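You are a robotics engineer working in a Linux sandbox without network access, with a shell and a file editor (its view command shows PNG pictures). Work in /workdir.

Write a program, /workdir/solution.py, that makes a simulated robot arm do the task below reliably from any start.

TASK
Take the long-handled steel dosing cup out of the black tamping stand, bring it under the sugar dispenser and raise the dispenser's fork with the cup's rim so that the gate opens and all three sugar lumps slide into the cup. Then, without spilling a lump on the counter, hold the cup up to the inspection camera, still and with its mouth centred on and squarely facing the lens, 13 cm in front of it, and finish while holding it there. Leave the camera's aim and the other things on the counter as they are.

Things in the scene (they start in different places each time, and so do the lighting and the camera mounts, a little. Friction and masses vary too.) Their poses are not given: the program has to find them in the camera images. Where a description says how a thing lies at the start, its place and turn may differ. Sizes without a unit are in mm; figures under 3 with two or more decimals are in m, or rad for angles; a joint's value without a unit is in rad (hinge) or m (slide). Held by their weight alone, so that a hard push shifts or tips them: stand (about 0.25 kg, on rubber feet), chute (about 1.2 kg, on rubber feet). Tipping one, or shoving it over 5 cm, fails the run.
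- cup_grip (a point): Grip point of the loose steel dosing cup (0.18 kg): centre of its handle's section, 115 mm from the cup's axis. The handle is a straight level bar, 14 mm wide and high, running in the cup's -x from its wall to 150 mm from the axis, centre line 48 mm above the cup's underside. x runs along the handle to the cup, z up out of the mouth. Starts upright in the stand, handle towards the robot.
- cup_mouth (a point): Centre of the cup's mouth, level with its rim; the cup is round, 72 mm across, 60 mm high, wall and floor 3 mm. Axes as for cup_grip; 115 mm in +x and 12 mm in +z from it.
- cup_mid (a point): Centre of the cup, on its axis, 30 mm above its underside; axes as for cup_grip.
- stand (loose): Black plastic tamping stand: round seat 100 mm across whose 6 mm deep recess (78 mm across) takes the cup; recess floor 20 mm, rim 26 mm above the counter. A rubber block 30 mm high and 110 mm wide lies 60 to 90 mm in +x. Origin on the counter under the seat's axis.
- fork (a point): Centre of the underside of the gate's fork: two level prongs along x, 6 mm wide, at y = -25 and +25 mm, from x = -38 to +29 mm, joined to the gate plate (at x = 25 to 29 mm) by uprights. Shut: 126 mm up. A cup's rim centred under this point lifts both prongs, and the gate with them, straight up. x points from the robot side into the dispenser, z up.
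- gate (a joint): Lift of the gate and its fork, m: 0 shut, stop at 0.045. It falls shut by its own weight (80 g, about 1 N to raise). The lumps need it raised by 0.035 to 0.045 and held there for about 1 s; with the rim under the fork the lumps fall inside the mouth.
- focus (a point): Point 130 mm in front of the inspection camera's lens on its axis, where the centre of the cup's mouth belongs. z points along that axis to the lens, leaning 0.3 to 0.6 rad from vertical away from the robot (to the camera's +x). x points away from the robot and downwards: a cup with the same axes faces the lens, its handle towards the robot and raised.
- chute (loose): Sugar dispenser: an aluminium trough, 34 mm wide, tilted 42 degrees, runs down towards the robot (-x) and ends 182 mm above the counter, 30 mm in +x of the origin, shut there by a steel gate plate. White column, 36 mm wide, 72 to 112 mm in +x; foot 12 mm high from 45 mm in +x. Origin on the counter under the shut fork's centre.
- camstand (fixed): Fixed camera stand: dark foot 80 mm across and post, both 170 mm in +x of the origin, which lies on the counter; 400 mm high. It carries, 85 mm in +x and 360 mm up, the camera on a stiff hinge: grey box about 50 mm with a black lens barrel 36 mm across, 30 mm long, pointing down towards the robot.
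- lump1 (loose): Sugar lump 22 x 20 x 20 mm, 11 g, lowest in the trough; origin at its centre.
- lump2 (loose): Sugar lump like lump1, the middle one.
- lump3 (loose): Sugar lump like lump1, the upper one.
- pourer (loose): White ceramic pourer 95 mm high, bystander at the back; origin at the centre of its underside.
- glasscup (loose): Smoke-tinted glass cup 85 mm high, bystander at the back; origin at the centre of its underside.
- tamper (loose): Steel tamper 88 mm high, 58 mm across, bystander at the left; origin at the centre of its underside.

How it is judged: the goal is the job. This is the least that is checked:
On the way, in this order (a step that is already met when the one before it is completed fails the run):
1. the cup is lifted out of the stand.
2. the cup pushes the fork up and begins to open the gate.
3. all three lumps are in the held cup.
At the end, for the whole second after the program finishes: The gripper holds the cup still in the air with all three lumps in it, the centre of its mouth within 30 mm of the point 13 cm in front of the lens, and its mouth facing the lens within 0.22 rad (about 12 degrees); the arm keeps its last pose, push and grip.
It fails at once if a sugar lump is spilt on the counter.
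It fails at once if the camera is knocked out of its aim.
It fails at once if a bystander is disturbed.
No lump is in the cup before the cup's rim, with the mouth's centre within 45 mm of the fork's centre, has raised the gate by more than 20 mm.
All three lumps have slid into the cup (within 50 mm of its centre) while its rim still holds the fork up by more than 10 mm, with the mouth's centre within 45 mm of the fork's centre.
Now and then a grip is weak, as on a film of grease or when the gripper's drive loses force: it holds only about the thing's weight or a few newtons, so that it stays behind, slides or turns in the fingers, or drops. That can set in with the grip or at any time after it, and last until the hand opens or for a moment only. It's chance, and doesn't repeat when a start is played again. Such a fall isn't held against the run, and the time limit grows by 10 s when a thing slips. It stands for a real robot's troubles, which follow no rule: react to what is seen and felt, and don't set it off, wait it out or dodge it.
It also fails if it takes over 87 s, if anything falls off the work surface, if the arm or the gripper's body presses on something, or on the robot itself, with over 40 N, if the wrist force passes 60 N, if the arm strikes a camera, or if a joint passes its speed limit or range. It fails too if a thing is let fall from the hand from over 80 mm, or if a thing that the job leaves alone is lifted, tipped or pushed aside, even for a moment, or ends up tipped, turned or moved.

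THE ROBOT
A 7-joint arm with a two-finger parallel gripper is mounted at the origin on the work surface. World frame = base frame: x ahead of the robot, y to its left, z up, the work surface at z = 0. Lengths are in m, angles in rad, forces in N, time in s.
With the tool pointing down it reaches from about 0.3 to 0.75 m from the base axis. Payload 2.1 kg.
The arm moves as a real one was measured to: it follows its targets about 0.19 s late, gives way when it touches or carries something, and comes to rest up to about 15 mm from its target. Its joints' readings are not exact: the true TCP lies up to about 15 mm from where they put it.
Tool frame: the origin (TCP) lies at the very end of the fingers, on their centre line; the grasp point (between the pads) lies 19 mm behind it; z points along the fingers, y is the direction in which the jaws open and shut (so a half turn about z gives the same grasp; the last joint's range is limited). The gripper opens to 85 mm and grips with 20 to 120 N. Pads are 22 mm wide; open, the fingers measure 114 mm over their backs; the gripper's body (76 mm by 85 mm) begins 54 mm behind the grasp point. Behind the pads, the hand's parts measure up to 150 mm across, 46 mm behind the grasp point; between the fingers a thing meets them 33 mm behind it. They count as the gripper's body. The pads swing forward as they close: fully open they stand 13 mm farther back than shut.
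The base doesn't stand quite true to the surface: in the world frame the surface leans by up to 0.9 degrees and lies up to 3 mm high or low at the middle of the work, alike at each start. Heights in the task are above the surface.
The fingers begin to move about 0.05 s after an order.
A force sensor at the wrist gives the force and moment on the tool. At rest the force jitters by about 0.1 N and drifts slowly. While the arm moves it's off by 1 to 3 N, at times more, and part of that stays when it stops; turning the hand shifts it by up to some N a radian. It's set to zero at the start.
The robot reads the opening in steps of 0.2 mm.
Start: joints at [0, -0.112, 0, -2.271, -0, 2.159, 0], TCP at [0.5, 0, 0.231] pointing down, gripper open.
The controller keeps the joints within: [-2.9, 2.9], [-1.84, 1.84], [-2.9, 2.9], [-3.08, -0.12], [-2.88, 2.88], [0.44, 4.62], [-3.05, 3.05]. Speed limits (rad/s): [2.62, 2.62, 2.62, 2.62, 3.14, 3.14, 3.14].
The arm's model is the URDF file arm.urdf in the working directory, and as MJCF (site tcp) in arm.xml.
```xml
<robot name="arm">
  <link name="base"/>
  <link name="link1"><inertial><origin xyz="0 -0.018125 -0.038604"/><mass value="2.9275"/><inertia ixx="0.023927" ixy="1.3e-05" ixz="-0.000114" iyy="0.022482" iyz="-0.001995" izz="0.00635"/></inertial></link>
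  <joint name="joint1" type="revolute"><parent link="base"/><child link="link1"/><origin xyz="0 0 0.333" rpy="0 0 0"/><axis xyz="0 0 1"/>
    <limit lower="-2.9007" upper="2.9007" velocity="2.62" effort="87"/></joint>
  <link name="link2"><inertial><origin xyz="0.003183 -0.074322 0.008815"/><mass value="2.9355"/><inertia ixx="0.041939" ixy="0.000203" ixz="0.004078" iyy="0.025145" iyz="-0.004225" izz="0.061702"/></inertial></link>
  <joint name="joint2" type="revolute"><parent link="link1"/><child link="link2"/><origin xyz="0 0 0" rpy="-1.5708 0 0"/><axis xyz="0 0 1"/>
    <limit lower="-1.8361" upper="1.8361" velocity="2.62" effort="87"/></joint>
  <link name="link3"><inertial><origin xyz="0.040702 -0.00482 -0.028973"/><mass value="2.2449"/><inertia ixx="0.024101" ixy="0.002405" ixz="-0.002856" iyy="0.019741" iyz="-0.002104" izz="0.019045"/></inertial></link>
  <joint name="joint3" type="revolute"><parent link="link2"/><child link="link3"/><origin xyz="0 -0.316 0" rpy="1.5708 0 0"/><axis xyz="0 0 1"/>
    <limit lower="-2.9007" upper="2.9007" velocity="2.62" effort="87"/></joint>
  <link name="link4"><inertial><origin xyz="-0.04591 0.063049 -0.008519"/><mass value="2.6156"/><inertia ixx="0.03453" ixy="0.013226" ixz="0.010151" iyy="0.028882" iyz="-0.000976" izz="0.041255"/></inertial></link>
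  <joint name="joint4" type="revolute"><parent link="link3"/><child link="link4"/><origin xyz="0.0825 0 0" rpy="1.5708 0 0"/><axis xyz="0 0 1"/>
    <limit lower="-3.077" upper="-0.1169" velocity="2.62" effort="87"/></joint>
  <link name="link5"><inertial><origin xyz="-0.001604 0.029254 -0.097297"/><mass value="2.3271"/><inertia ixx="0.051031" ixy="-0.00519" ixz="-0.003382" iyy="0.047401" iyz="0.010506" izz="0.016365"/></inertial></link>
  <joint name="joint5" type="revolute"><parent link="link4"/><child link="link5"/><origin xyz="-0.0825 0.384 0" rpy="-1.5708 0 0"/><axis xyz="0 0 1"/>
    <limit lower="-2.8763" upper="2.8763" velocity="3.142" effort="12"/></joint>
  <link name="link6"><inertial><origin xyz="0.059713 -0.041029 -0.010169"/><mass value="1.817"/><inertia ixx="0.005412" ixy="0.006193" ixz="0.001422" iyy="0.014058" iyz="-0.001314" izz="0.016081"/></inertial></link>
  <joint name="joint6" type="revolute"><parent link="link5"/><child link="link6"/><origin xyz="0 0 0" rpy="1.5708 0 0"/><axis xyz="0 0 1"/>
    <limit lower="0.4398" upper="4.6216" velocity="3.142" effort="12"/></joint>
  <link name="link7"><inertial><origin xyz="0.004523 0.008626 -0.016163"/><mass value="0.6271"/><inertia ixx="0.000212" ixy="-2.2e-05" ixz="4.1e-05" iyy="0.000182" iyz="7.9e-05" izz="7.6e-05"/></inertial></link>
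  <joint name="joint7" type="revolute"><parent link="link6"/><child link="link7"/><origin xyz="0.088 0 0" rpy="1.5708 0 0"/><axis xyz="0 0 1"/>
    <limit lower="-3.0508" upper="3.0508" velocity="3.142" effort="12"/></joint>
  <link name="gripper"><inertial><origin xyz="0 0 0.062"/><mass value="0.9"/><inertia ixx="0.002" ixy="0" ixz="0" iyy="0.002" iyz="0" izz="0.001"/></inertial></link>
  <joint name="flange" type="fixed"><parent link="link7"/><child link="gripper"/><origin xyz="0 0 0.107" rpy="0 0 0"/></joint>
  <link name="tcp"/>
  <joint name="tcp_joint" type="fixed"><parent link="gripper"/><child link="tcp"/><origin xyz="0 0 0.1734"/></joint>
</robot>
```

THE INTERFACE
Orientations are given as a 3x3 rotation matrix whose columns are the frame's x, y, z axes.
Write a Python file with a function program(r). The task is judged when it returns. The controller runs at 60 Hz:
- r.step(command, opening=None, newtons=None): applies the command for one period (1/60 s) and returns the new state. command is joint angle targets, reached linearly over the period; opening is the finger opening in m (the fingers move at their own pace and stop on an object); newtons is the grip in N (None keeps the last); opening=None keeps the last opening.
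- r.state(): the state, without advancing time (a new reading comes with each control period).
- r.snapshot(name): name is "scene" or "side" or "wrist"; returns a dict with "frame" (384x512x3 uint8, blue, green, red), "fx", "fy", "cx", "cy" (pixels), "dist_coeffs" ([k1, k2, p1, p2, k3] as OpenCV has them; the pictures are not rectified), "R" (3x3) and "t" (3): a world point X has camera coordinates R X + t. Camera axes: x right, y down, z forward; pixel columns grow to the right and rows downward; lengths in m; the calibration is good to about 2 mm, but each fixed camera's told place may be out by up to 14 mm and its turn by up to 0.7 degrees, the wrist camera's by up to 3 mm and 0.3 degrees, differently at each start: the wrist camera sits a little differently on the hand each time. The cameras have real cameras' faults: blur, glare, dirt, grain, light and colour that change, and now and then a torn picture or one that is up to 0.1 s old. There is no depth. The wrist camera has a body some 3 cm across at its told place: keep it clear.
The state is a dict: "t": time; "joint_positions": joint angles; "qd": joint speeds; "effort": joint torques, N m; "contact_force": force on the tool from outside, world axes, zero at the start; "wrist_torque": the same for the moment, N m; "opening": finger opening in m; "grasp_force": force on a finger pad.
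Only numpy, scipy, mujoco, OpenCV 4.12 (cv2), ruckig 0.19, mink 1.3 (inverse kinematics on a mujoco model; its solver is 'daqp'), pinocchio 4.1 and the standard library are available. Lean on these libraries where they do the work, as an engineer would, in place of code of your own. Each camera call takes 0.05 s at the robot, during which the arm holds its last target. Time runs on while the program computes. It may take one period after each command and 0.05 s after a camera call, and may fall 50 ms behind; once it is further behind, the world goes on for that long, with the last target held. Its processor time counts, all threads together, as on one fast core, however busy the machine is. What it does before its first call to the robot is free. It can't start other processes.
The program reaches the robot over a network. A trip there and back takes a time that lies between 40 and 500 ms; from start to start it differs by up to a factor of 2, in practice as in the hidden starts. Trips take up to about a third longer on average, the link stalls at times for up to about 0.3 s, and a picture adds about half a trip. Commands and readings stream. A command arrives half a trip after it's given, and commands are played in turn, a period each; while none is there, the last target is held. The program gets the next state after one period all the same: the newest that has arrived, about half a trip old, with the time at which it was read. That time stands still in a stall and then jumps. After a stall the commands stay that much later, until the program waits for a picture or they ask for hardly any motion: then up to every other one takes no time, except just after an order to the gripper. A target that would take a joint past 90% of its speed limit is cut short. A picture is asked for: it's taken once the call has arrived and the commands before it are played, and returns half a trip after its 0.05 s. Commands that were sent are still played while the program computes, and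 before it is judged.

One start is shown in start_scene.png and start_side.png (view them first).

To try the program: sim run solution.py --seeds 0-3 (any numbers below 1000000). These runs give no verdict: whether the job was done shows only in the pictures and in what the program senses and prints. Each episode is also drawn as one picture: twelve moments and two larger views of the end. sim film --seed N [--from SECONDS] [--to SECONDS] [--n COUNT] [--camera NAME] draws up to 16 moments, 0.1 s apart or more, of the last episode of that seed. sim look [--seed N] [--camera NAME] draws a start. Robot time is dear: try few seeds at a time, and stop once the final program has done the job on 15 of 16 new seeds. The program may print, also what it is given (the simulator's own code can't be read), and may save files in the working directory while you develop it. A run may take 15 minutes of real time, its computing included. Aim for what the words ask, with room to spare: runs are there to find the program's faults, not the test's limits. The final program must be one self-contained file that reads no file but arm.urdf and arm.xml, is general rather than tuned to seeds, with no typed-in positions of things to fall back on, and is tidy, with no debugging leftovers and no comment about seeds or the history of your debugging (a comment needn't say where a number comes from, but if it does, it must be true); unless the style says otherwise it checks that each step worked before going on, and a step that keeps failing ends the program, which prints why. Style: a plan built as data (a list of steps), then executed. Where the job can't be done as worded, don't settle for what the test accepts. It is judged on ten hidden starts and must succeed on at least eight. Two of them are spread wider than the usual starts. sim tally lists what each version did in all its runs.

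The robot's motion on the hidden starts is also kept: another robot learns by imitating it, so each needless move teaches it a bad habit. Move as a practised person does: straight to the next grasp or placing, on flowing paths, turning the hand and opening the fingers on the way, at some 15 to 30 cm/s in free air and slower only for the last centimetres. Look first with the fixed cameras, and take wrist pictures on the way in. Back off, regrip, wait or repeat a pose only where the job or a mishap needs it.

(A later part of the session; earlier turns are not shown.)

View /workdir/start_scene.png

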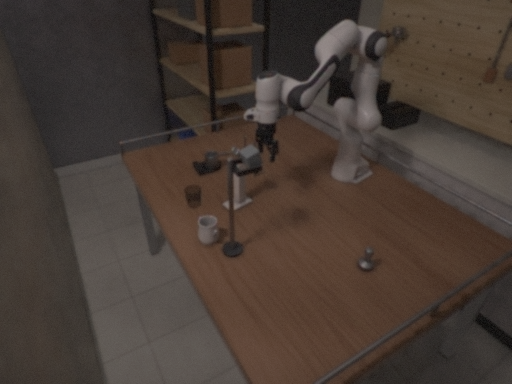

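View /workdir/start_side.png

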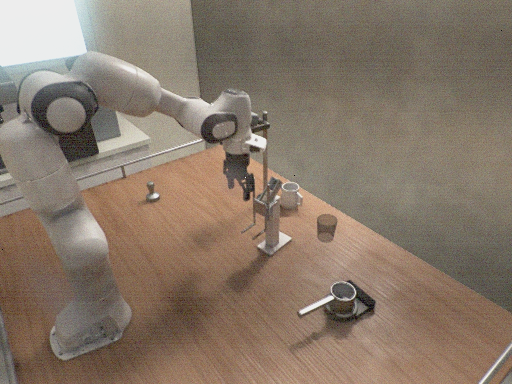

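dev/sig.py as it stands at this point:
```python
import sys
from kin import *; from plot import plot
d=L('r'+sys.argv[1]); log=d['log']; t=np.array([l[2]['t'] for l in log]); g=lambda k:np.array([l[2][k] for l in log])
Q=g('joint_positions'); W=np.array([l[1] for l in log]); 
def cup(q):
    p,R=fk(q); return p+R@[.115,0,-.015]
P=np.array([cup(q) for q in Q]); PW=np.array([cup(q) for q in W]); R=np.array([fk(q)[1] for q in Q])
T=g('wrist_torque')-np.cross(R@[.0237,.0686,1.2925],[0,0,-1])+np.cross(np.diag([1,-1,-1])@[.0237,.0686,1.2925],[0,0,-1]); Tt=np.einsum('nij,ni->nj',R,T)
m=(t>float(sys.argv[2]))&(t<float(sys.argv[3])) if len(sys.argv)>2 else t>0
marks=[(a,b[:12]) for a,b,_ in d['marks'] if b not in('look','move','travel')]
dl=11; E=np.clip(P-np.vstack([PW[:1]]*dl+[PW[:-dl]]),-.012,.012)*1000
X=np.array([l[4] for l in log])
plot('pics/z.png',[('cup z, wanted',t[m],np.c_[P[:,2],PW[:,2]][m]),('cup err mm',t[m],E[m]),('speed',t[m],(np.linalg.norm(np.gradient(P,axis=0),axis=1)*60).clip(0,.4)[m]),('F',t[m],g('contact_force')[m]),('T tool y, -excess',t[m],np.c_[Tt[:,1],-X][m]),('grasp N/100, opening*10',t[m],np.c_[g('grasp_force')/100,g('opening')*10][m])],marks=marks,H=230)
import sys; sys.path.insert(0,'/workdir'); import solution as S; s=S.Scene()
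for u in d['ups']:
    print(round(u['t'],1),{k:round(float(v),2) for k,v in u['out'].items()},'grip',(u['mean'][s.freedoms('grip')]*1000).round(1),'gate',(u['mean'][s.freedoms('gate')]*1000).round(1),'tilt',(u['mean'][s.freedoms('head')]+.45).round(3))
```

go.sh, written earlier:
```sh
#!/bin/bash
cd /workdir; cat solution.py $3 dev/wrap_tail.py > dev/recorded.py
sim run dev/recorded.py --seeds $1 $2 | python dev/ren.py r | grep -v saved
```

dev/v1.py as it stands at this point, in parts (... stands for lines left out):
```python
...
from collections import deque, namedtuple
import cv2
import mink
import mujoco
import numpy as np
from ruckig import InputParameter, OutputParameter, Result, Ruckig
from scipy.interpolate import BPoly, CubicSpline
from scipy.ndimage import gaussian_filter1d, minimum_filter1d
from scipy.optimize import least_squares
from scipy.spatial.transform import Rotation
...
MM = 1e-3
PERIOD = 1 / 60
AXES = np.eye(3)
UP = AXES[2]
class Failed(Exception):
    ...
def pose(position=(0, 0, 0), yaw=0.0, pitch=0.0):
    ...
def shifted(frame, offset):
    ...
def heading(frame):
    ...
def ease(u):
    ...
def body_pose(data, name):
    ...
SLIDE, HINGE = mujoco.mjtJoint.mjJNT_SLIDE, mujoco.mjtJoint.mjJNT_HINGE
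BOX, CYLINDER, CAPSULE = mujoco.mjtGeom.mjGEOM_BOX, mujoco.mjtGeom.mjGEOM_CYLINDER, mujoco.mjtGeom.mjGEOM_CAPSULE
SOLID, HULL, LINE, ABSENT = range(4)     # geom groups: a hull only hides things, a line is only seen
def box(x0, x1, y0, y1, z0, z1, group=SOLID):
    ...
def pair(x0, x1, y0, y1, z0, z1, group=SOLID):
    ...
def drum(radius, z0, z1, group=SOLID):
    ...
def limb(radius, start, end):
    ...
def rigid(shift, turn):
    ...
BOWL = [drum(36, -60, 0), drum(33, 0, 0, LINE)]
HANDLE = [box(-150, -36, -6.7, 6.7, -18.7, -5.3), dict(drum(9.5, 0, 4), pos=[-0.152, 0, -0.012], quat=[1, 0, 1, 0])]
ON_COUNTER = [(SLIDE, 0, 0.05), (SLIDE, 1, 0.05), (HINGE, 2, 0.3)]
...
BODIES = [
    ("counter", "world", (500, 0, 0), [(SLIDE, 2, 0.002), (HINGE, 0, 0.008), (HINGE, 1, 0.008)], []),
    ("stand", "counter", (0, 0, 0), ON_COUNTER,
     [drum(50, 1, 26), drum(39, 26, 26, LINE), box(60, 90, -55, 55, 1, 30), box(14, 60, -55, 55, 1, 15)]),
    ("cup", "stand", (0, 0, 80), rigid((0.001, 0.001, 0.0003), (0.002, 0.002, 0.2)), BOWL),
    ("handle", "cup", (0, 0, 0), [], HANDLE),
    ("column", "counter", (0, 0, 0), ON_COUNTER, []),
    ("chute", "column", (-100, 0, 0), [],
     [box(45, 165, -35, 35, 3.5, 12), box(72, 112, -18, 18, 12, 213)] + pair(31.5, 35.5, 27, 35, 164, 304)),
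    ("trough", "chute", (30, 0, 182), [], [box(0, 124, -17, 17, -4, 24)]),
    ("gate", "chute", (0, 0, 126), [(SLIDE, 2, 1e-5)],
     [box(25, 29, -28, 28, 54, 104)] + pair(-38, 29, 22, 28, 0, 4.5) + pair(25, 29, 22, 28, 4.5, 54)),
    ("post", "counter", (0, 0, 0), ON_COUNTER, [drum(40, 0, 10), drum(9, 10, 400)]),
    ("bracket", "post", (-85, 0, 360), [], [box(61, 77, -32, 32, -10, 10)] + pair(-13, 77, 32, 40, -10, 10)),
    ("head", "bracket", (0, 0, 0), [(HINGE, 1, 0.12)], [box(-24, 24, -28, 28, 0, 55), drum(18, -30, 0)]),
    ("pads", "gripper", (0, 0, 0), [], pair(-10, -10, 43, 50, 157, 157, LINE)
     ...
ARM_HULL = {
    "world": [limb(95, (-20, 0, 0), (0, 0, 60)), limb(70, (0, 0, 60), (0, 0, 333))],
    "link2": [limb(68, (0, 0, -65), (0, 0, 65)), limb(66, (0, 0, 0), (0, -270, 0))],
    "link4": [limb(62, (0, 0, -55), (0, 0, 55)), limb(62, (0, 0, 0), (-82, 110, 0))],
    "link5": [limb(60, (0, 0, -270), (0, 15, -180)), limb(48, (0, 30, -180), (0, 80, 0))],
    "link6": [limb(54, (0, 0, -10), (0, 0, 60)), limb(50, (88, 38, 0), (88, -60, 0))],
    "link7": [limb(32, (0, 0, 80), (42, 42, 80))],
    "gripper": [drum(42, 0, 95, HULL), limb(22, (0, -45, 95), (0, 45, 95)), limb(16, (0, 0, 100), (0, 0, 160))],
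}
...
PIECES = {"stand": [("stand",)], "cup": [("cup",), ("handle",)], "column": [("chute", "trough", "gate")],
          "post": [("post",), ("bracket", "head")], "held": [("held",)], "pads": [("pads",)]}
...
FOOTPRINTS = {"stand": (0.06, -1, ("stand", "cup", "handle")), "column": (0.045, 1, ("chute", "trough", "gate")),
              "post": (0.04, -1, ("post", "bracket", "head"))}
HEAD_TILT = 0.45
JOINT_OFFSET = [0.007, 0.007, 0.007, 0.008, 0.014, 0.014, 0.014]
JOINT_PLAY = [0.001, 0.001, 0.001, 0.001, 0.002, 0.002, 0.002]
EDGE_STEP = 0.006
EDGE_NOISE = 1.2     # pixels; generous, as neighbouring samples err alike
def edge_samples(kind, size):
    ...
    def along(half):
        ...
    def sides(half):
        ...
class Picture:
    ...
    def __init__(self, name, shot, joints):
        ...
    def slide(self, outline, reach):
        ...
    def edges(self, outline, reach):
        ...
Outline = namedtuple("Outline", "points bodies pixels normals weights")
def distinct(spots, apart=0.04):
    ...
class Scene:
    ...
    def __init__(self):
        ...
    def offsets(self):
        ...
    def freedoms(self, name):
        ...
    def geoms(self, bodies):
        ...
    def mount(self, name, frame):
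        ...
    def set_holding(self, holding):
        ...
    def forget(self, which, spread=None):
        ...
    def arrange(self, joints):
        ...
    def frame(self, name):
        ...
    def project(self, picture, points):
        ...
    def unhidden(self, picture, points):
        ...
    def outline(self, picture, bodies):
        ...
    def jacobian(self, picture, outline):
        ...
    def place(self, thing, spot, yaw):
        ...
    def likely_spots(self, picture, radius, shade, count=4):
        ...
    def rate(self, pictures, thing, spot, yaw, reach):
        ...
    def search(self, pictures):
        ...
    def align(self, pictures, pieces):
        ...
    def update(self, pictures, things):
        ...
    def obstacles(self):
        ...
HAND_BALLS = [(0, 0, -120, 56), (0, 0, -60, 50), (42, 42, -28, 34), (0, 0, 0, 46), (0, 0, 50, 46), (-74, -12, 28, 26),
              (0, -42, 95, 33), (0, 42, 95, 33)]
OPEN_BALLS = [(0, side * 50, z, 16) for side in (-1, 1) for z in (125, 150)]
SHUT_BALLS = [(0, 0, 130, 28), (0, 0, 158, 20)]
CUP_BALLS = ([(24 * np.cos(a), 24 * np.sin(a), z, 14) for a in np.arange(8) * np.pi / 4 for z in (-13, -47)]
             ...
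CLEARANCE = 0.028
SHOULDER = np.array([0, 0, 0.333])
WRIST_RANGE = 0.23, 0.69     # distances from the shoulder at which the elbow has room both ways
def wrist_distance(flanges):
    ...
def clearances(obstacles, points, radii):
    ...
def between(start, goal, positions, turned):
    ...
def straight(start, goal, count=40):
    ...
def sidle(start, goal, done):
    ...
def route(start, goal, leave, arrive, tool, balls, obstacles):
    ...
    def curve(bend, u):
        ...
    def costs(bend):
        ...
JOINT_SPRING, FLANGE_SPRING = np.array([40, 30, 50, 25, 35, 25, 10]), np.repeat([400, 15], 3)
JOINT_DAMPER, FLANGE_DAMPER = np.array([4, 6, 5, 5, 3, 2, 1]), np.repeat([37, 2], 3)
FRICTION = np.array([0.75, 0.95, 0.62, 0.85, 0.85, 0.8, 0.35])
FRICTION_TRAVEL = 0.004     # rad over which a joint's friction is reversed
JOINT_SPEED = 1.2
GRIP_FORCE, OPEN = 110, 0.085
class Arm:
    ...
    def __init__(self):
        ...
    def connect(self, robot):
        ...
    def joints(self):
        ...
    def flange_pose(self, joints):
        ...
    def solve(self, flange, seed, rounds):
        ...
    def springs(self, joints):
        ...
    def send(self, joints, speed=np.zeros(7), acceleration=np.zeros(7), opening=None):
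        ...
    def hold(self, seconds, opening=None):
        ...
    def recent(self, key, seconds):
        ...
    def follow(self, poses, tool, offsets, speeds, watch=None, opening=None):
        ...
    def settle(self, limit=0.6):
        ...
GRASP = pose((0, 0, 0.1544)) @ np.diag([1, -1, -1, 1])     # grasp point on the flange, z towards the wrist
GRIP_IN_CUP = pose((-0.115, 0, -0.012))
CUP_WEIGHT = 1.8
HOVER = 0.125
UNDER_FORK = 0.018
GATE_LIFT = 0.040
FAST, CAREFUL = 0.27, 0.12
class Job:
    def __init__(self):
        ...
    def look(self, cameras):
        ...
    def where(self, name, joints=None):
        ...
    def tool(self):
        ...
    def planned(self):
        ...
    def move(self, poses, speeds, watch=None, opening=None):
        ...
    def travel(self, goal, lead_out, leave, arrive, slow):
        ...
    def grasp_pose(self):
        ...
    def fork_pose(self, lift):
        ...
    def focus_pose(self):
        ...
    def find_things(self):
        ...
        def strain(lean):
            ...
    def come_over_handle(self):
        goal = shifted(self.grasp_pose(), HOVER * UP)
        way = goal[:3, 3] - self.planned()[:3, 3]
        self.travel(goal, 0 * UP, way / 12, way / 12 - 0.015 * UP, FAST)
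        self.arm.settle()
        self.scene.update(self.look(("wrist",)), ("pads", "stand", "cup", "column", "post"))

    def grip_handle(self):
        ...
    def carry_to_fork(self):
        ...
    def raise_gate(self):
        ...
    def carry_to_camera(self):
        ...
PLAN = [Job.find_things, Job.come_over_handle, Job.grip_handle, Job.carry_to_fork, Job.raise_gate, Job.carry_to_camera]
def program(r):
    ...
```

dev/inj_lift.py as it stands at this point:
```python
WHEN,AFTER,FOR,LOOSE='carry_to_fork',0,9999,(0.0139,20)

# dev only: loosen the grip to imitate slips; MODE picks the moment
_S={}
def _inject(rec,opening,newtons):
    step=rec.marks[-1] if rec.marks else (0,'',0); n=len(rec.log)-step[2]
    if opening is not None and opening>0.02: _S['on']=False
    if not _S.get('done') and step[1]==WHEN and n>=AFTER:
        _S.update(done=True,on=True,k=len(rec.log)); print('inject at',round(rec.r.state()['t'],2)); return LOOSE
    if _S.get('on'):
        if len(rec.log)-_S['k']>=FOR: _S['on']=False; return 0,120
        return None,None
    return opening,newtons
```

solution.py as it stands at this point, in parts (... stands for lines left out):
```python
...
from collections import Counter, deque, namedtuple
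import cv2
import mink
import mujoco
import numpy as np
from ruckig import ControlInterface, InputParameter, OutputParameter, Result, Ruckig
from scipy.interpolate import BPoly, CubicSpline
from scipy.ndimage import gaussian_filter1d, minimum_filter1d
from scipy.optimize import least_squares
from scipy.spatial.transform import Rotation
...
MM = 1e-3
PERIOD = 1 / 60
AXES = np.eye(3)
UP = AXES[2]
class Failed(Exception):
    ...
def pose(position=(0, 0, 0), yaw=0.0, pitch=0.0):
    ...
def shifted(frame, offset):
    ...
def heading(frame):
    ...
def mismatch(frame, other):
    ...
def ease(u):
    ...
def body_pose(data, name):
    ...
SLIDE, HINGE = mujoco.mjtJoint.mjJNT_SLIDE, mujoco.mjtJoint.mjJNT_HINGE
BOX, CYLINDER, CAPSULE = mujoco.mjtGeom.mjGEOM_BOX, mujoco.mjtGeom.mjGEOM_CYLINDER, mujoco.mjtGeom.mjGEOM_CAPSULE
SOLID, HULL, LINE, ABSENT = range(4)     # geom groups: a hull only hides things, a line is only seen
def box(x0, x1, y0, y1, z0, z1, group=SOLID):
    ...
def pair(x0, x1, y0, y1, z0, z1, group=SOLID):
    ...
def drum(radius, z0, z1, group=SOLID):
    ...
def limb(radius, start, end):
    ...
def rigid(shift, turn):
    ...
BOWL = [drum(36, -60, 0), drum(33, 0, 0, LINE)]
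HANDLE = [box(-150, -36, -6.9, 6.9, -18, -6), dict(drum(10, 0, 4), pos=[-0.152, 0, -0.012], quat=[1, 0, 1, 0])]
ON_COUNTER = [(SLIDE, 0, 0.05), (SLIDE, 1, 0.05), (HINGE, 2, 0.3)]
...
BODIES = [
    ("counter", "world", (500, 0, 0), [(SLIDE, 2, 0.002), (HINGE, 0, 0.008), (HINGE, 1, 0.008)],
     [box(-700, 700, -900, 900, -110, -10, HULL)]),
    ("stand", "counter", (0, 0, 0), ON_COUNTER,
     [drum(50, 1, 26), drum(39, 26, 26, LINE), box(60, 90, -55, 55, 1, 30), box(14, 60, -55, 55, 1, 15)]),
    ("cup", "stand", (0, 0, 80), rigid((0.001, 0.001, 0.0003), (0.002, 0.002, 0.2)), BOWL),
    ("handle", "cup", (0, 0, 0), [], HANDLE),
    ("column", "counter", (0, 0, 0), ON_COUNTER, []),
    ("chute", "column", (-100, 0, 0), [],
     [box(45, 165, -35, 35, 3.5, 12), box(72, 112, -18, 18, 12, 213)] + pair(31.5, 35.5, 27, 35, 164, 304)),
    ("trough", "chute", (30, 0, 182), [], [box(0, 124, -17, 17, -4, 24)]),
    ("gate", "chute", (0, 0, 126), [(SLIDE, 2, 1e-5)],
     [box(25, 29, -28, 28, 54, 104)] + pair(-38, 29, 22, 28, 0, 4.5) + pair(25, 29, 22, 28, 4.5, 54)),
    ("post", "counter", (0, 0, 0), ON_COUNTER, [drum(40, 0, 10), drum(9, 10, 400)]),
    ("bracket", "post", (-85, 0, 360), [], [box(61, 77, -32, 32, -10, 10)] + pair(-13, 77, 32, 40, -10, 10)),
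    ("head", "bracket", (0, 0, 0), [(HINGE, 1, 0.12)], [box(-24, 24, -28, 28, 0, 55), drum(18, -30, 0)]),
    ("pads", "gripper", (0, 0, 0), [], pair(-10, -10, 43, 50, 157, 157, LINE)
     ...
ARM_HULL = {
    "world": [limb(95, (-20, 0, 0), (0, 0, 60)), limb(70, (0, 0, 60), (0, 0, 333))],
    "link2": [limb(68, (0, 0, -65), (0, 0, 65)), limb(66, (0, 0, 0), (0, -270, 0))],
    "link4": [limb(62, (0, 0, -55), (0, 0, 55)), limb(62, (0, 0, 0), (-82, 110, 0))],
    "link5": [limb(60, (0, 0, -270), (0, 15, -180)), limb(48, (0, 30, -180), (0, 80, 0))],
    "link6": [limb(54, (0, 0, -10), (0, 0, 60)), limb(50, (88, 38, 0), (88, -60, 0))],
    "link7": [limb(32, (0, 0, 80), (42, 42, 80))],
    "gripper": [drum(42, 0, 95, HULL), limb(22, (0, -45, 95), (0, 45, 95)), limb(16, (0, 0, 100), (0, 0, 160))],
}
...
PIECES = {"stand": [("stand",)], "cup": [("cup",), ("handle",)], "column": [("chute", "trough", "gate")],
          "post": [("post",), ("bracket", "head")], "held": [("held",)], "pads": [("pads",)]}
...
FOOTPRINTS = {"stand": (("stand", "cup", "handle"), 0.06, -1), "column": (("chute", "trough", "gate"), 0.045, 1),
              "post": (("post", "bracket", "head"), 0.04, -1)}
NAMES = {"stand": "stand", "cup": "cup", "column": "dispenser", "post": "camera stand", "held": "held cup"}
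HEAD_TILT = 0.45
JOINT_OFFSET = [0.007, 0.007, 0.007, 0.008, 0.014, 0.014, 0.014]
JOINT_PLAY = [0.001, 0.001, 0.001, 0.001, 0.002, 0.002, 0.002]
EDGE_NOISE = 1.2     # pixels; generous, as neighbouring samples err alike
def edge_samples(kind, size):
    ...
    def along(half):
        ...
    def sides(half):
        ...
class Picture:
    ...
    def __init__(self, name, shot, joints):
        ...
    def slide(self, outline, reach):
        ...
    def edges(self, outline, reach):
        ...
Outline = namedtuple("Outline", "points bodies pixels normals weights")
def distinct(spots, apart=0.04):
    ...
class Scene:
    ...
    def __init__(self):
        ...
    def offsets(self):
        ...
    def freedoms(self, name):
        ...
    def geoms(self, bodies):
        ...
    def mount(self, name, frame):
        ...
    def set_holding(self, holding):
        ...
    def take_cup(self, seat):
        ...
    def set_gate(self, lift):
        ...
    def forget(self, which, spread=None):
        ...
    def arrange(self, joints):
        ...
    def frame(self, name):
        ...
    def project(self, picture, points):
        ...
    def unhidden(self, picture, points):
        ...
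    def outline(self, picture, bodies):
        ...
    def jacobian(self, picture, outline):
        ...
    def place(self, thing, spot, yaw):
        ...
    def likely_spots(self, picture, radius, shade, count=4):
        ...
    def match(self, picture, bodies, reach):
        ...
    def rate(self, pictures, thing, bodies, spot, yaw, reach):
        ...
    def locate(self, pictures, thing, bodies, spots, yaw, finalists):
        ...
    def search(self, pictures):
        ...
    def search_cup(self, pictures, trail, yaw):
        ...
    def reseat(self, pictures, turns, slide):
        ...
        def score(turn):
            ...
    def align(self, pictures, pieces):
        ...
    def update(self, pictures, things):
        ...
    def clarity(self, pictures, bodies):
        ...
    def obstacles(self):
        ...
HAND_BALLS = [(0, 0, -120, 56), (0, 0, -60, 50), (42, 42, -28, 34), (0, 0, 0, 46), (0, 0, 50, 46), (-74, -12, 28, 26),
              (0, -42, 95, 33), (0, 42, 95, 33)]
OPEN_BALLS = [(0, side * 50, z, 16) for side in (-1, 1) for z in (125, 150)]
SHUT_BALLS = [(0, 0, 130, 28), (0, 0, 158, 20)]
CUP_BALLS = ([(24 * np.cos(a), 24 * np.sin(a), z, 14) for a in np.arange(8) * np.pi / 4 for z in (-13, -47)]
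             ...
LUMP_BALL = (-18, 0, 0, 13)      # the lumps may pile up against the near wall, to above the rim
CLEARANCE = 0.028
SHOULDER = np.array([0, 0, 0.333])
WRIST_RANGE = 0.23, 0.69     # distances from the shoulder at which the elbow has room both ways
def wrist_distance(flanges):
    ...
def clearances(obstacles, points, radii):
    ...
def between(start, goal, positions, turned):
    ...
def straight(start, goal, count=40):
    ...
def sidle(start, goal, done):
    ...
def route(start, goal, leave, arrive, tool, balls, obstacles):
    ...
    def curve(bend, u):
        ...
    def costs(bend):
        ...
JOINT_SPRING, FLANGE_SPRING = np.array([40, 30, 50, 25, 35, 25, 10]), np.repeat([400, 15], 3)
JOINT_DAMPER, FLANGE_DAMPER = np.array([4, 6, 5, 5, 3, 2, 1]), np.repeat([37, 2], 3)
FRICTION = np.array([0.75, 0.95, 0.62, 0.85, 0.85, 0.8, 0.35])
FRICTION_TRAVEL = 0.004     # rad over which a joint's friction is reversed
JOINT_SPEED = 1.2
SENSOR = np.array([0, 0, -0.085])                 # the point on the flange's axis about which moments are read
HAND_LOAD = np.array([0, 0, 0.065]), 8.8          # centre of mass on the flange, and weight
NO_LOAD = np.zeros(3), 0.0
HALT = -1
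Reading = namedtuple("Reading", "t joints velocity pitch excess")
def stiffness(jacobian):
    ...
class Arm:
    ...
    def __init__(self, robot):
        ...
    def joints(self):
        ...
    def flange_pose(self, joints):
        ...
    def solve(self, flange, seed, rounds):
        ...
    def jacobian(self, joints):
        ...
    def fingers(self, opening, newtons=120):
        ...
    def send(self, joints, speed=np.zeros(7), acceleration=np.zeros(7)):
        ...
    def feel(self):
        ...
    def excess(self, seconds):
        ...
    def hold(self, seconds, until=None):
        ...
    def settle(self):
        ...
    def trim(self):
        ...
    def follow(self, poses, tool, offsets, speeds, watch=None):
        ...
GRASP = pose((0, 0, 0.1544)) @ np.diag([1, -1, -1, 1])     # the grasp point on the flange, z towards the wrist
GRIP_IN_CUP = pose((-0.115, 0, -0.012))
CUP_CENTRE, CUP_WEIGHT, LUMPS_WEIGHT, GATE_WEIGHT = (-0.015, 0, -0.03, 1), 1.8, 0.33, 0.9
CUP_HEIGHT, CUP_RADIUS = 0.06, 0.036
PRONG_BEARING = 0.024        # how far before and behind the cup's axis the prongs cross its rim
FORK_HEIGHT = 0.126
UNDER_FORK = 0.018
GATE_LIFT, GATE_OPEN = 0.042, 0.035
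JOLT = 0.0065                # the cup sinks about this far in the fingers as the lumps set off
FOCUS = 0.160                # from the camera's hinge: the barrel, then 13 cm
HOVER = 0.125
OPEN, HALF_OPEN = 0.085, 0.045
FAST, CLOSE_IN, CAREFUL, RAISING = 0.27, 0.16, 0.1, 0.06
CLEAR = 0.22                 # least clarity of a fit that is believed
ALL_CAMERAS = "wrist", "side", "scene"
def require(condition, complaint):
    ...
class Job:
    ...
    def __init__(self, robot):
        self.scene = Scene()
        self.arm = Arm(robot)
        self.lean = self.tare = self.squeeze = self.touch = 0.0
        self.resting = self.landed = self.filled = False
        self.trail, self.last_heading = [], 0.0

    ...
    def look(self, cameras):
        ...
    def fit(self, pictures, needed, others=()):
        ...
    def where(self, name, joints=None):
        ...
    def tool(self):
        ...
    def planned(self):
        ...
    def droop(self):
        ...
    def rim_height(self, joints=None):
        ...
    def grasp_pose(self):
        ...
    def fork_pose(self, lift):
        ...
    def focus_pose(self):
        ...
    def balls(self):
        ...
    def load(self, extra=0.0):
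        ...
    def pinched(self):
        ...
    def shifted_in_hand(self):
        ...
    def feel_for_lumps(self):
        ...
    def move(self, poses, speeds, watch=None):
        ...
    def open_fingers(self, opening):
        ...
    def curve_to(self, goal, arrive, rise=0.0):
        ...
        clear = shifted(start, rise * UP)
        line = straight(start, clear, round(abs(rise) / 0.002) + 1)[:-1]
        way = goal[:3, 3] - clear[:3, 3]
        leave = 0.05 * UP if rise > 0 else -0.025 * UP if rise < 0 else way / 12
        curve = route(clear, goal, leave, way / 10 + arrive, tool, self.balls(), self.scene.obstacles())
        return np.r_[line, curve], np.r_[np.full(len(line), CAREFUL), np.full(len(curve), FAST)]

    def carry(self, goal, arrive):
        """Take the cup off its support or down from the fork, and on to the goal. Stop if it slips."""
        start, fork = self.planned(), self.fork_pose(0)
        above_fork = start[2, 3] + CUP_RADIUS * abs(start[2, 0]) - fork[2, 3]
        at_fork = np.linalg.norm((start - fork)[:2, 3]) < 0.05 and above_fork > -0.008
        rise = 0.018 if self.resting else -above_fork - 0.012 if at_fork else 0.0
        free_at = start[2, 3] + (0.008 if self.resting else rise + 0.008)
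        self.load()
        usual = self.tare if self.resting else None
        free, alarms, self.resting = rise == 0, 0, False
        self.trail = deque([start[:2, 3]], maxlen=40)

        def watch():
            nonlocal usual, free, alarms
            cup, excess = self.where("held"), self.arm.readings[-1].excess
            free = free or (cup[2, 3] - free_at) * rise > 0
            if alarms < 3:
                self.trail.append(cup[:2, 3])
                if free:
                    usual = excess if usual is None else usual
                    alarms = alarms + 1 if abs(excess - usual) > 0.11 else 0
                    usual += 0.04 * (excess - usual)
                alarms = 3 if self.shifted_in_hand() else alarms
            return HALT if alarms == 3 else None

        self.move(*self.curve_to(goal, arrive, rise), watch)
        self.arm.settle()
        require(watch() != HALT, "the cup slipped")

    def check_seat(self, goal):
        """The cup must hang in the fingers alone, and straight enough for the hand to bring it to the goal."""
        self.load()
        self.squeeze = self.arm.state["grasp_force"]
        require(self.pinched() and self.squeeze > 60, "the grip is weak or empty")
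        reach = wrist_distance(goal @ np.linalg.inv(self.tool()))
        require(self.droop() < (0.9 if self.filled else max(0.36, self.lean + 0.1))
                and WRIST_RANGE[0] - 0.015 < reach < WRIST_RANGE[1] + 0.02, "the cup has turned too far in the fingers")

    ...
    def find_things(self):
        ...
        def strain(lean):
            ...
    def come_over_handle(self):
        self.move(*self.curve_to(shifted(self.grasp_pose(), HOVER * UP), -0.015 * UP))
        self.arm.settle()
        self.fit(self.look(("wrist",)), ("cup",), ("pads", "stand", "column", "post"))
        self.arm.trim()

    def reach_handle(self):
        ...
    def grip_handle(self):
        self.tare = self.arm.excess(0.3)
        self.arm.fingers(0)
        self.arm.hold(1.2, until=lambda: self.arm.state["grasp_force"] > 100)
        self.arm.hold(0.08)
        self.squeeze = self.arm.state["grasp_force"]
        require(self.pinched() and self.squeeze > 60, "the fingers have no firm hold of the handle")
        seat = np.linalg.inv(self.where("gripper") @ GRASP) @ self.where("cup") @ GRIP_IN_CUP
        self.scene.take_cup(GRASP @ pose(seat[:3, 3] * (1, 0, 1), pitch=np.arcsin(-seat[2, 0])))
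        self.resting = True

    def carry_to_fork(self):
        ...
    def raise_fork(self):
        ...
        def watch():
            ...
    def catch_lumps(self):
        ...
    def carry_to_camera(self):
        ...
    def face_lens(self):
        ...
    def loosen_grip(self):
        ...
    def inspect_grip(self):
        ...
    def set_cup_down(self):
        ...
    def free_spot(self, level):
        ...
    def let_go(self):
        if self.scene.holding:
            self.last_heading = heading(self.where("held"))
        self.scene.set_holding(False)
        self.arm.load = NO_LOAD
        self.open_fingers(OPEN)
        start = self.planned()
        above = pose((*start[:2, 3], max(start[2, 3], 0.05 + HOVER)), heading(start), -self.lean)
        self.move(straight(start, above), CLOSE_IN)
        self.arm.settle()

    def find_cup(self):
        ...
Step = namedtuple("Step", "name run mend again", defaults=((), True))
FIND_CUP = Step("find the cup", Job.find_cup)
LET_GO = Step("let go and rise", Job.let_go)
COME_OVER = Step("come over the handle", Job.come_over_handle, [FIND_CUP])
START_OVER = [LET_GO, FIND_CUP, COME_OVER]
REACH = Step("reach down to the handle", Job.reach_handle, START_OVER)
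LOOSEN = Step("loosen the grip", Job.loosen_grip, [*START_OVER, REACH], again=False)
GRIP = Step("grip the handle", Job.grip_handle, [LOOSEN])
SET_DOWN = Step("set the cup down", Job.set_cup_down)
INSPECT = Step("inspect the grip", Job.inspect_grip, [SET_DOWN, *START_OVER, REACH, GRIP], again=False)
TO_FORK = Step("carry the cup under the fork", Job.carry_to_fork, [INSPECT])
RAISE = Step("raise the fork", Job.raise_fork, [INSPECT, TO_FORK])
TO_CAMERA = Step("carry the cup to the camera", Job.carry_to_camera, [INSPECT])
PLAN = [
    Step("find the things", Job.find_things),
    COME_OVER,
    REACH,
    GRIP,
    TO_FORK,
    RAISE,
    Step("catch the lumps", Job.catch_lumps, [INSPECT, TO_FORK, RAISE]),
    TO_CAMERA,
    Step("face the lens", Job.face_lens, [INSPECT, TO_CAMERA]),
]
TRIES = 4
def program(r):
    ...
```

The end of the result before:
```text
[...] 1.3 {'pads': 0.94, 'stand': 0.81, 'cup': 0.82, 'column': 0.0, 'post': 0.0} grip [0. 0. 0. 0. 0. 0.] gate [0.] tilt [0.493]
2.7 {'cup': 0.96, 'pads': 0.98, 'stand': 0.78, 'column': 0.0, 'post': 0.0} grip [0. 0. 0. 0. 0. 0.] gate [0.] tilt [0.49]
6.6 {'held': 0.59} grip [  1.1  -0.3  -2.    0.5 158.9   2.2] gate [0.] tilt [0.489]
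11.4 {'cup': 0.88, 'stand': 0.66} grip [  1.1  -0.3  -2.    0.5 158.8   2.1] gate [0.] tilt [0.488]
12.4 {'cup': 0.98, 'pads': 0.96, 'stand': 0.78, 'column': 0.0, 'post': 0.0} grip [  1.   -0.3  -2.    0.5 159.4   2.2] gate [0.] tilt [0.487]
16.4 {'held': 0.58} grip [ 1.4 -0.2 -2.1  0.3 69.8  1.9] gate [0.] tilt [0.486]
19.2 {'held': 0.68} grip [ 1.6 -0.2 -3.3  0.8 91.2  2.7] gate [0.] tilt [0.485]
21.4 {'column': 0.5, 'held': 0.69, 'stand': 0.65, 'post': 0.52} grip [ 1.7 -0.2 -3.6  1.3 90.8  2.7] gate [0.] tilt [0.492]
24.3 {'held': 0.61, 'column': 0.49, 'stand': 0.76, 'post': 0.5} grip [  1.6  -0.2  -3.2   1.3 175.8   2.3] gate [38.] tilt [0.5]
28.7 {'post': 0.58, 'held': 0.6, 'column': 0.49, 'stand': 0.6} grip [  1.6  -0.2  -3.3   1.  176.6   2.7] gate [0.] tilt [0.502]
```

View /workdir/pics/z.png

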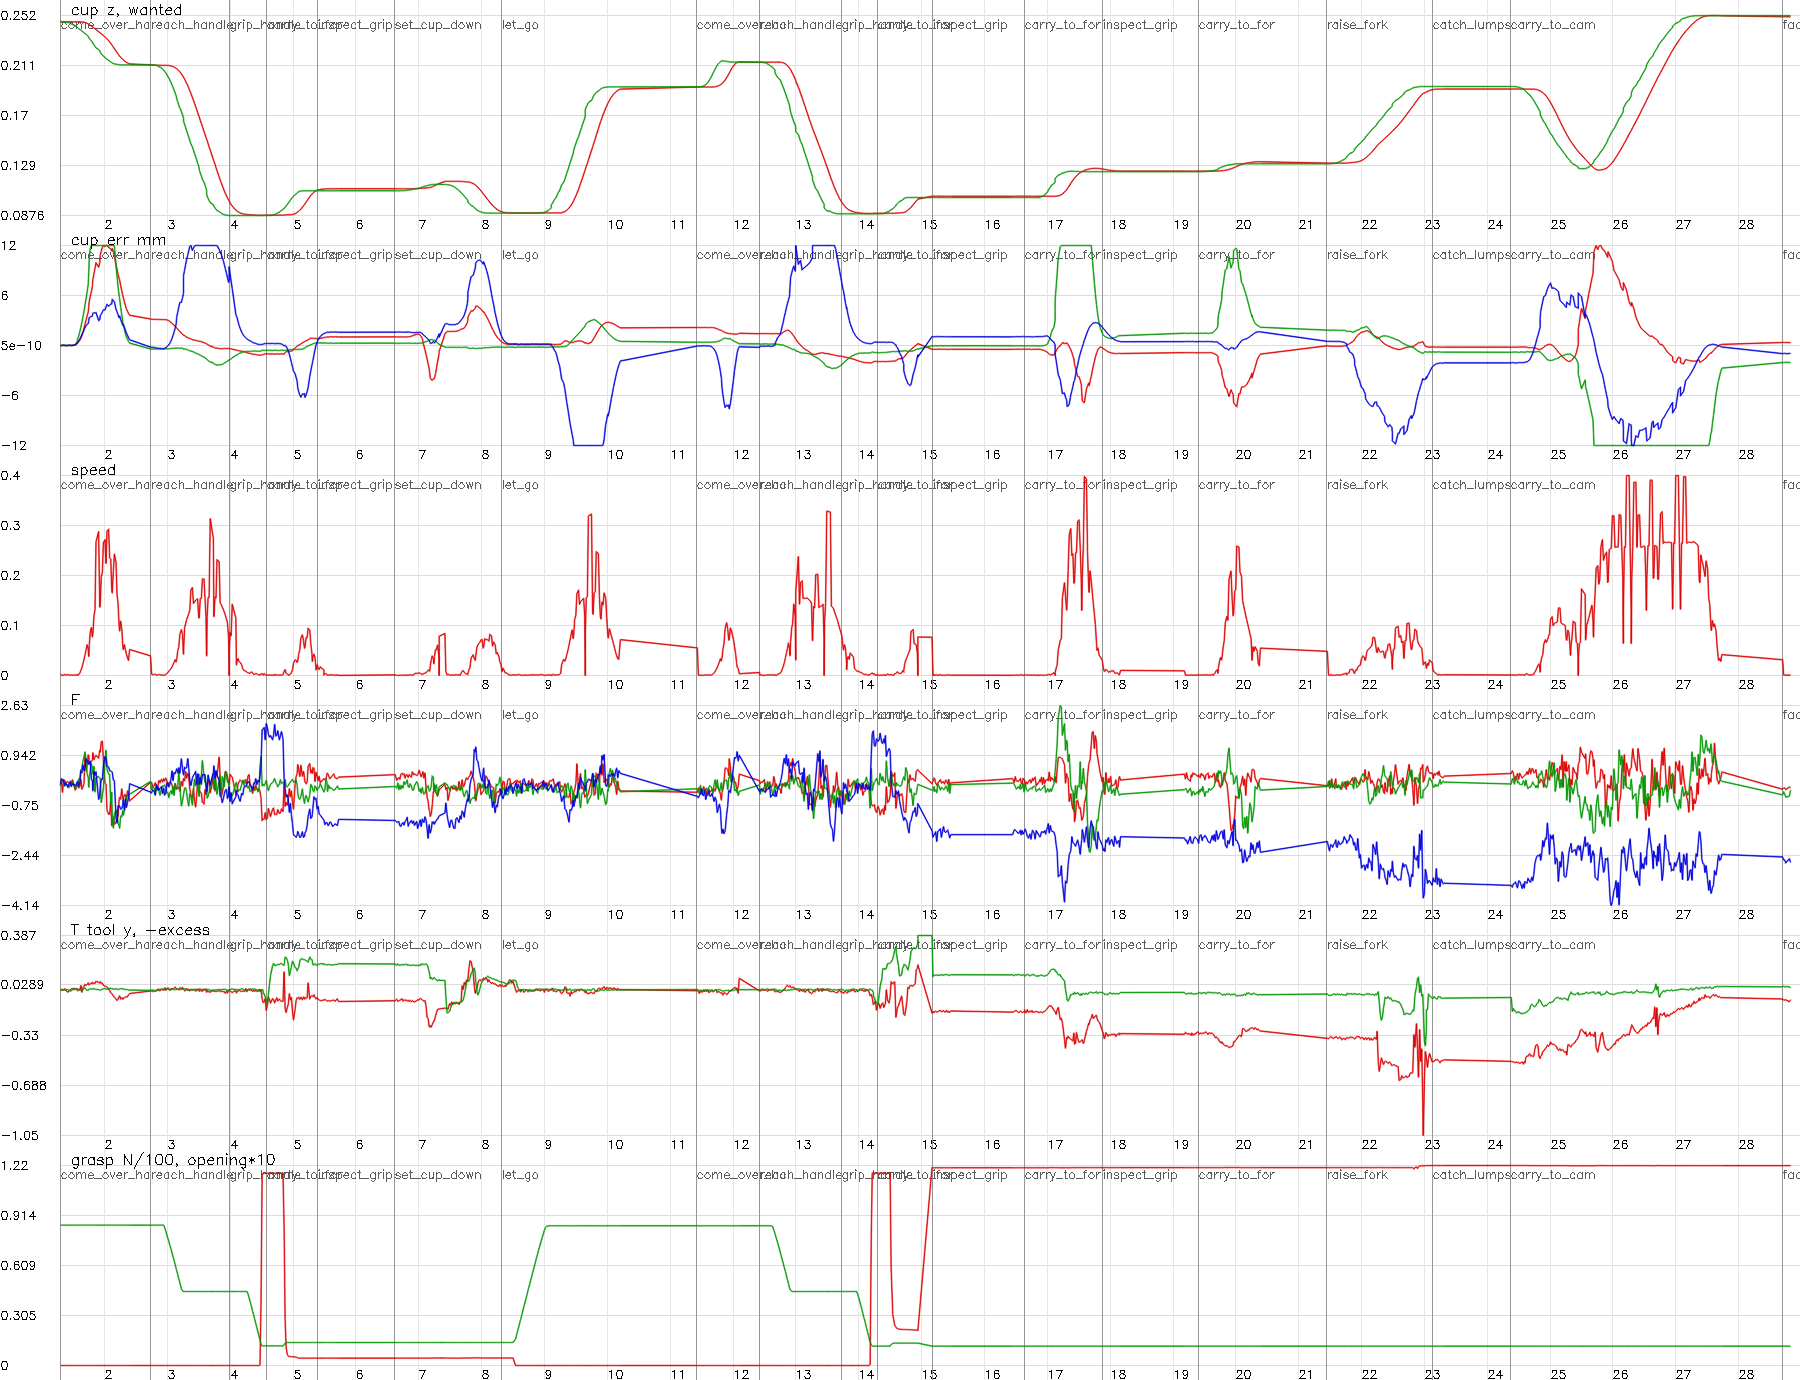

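```bash
cd /workdir && python - <<'E'
s=open('solution.py').read()
def rep(a,b,n=1):
    global s
    assert s.count(a)==n,(a,s.count(a)); s=s.replace(a,b)
a=s.index("    def carry(self, goal, arrive):"); b=s.index("    def check_seat(self")
s=s[:a]+'''    def way_out(self, cup):
        """How far the cup must first go down to be clear of the fork, or up to be clear of the stand or counter."""
        fork, stand, dip = self.fork_pose(0), self.where("stand"), CUP_RADIUS * abs(cup[2, 0])
        above_fork = cup[2, 3] + dip - fork[2, 3]
        if np.linalg.norm((cup - fork)[:2, 3]) < 0.05 and above_fork > -0.008:
            return -above_fork - 0.012
        by_stand = np.linalg.norm((cup - stand)[:2, 3]) < 0.12
        rise = stand[2, 3] + (0.038 if by_stand else 0.018) - (cup[2, 3] - CUP_HEIGHT * cup[2, 2] - dip)
        return rise if rise > 0.004 else 0.0

    def carry(self, goal, arrive):
        """Take the cup off its support or down from the fork, and on to the goal. Stop if it slips."""
        start = self.planned()
        rise = self.way_out(start)
        free, alarms = rise == 0, 0
        self.load()
        self.trail = deque([start[:2, 3]], maxlen=40)

        def watch():
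            nonlocal free, alarms
            if alarms < 3:
                cup, change = self.where("held"), self.arm.readings[-1].excess - self.tare
                self.trail.append(cup[:2, 3])
                free = free or (cup - start)[2, 3] * np.sign(rise) > abs(rise) - 0.008
                alarms = 3 if self.shifted_in_hand() else alarms + 1 if free and abs(change) > 0.11 else 0
                if free and not alarms:
                    self.tare += 0.04 * change      # the sensor's zero wanders as the hand turns
            return HALT if alarms == 3 else None

        self.move(*self.curve_to(goal, arrive, rise), watch)
        self.arm.settle()
        require(watch() != HALT, "the cup slipped")

'''+s[b:]
rep("self.resting = self.landed = self.filled = False","self.landed = self.filled = False")
rep("        self.resting = True\n","")
rep("max(start[2, 3], 0.05 + HOVER))","np.clip(0.068 + HOVER, start[2, 3], start[2, 3] + HOVER))")
rep('''        self.move(*self.curve_to(shifted(self.grasp_pose(), HOVER * UP), -0.015 * UP))
        self.arm.settle()
''','''        goal = shifted(self.grasp_pose(), HOVER * UP)
        if np.abs(goal - self.planned()).max() > 0.02:
            self.move(*self.curve_to(goal, -0.015 * UP))
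            self.arm.settle()
''')
rep("TRIES = 4","TRIES = 5")
open('solution.py','w').write(s)
E
mk(){ (echo "WHEN,AFTER,FOR,LOOSE='$2',$3,$4,$5"; cat dev/inj_a.py) > dev/inj_$1.py; }
mk mid carry_to_fork 62 9999 "(0.0139,20)"
export OMP_NUM_THREADS=1 OPENBLAS_NUM_THREADS=1; dev/go.sh 8 "" dev/inj_mid.py; python dev/sig.py 8
```

View /workdir/pics/z.png

```text
seed 8: ran (26.9 s, 1.32 s of it while the program computed)
  peaks (forces smoothed over 0.04 s; joint_speed as a share of its limit): {'wrist_N': 3.66, 'joint_speed': 0.36}
  printed:
    inject at 6.41
    7.1 s, carry the cup under the fork: the cup slipped
    8.2 s, inspect the grip: the grip is weak or empty
    gate held 36 mm up
    holding the cup 2 mm and 0.00 rad from the camera's focus, as seen
    end t 25.45
seed 8 drawn, picture: /workdir/pics/film_32_8.png
1 run
1.3 {'stand': 0.43, 'column': 0.45, 'post': 0.43, 'cup': 0.67} grip [0. 0. 0. 0. 0. 0.] gate [-0.] tilt [0.445]
1.3 {'pads': 1.0, 'stand': 0.93, 'cup': 0.0, 'column': 0.0, 'post': 0.0} grip [0. 0. 0. 0. 0. 0.] gate [-0.] tilt [0.446]
3.6 {'cup': 0.93, 'pads': 1.0, 'stand': 0.68, 'column': 0.0, 'post': 0.0} grip [0. 0. 0. 0. 0. 0.] gate [-0.] tilt [0.448]
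8.3 {'held': 0.66} grip [ -1.1  -0.1   0.7   0.2 522.7   0.3] gate [-0.] tilt [0.449]
13.5 {'cup': 0.88, 'stand': 0.51} grip [ -1.1  -0.1   0.8   0.1 519.5   0.1] gate [-0.] tilt [0.448]
13.7 {'cup': 0.92, 'pads': 1.0, 'stand': 0.0, 'column': 0.0, 'post': 0.0} grip [ -1.2  -0.1   1.    0.1 519.6   0. ] gate [-0.] tilt [0.448]
19.1 {'column': 0.37, 'held': 0.65, 'stand': 0.58, 'post': 0.43} grip [ 0.9 -0.2  1.2  0.2  6.6  0.8] gate [-0.] tilt [0.449]
21.9 {'held': 0.63, 'column': 0.34, 'stand': 0.54, 'post': 0.42} grip [  1.1  -0.2   0.8  -0.4 118.2   0.2] gate [35.8] tilt [0.449]
25.4 {'post': 0.43, 'held': 0.58, 'column': 0.46, 'stand': 0.57} grip [  1.1  -0.1   0.8  -0.3 120.3   0.3] gate [-0.] tilt [0.448]
```

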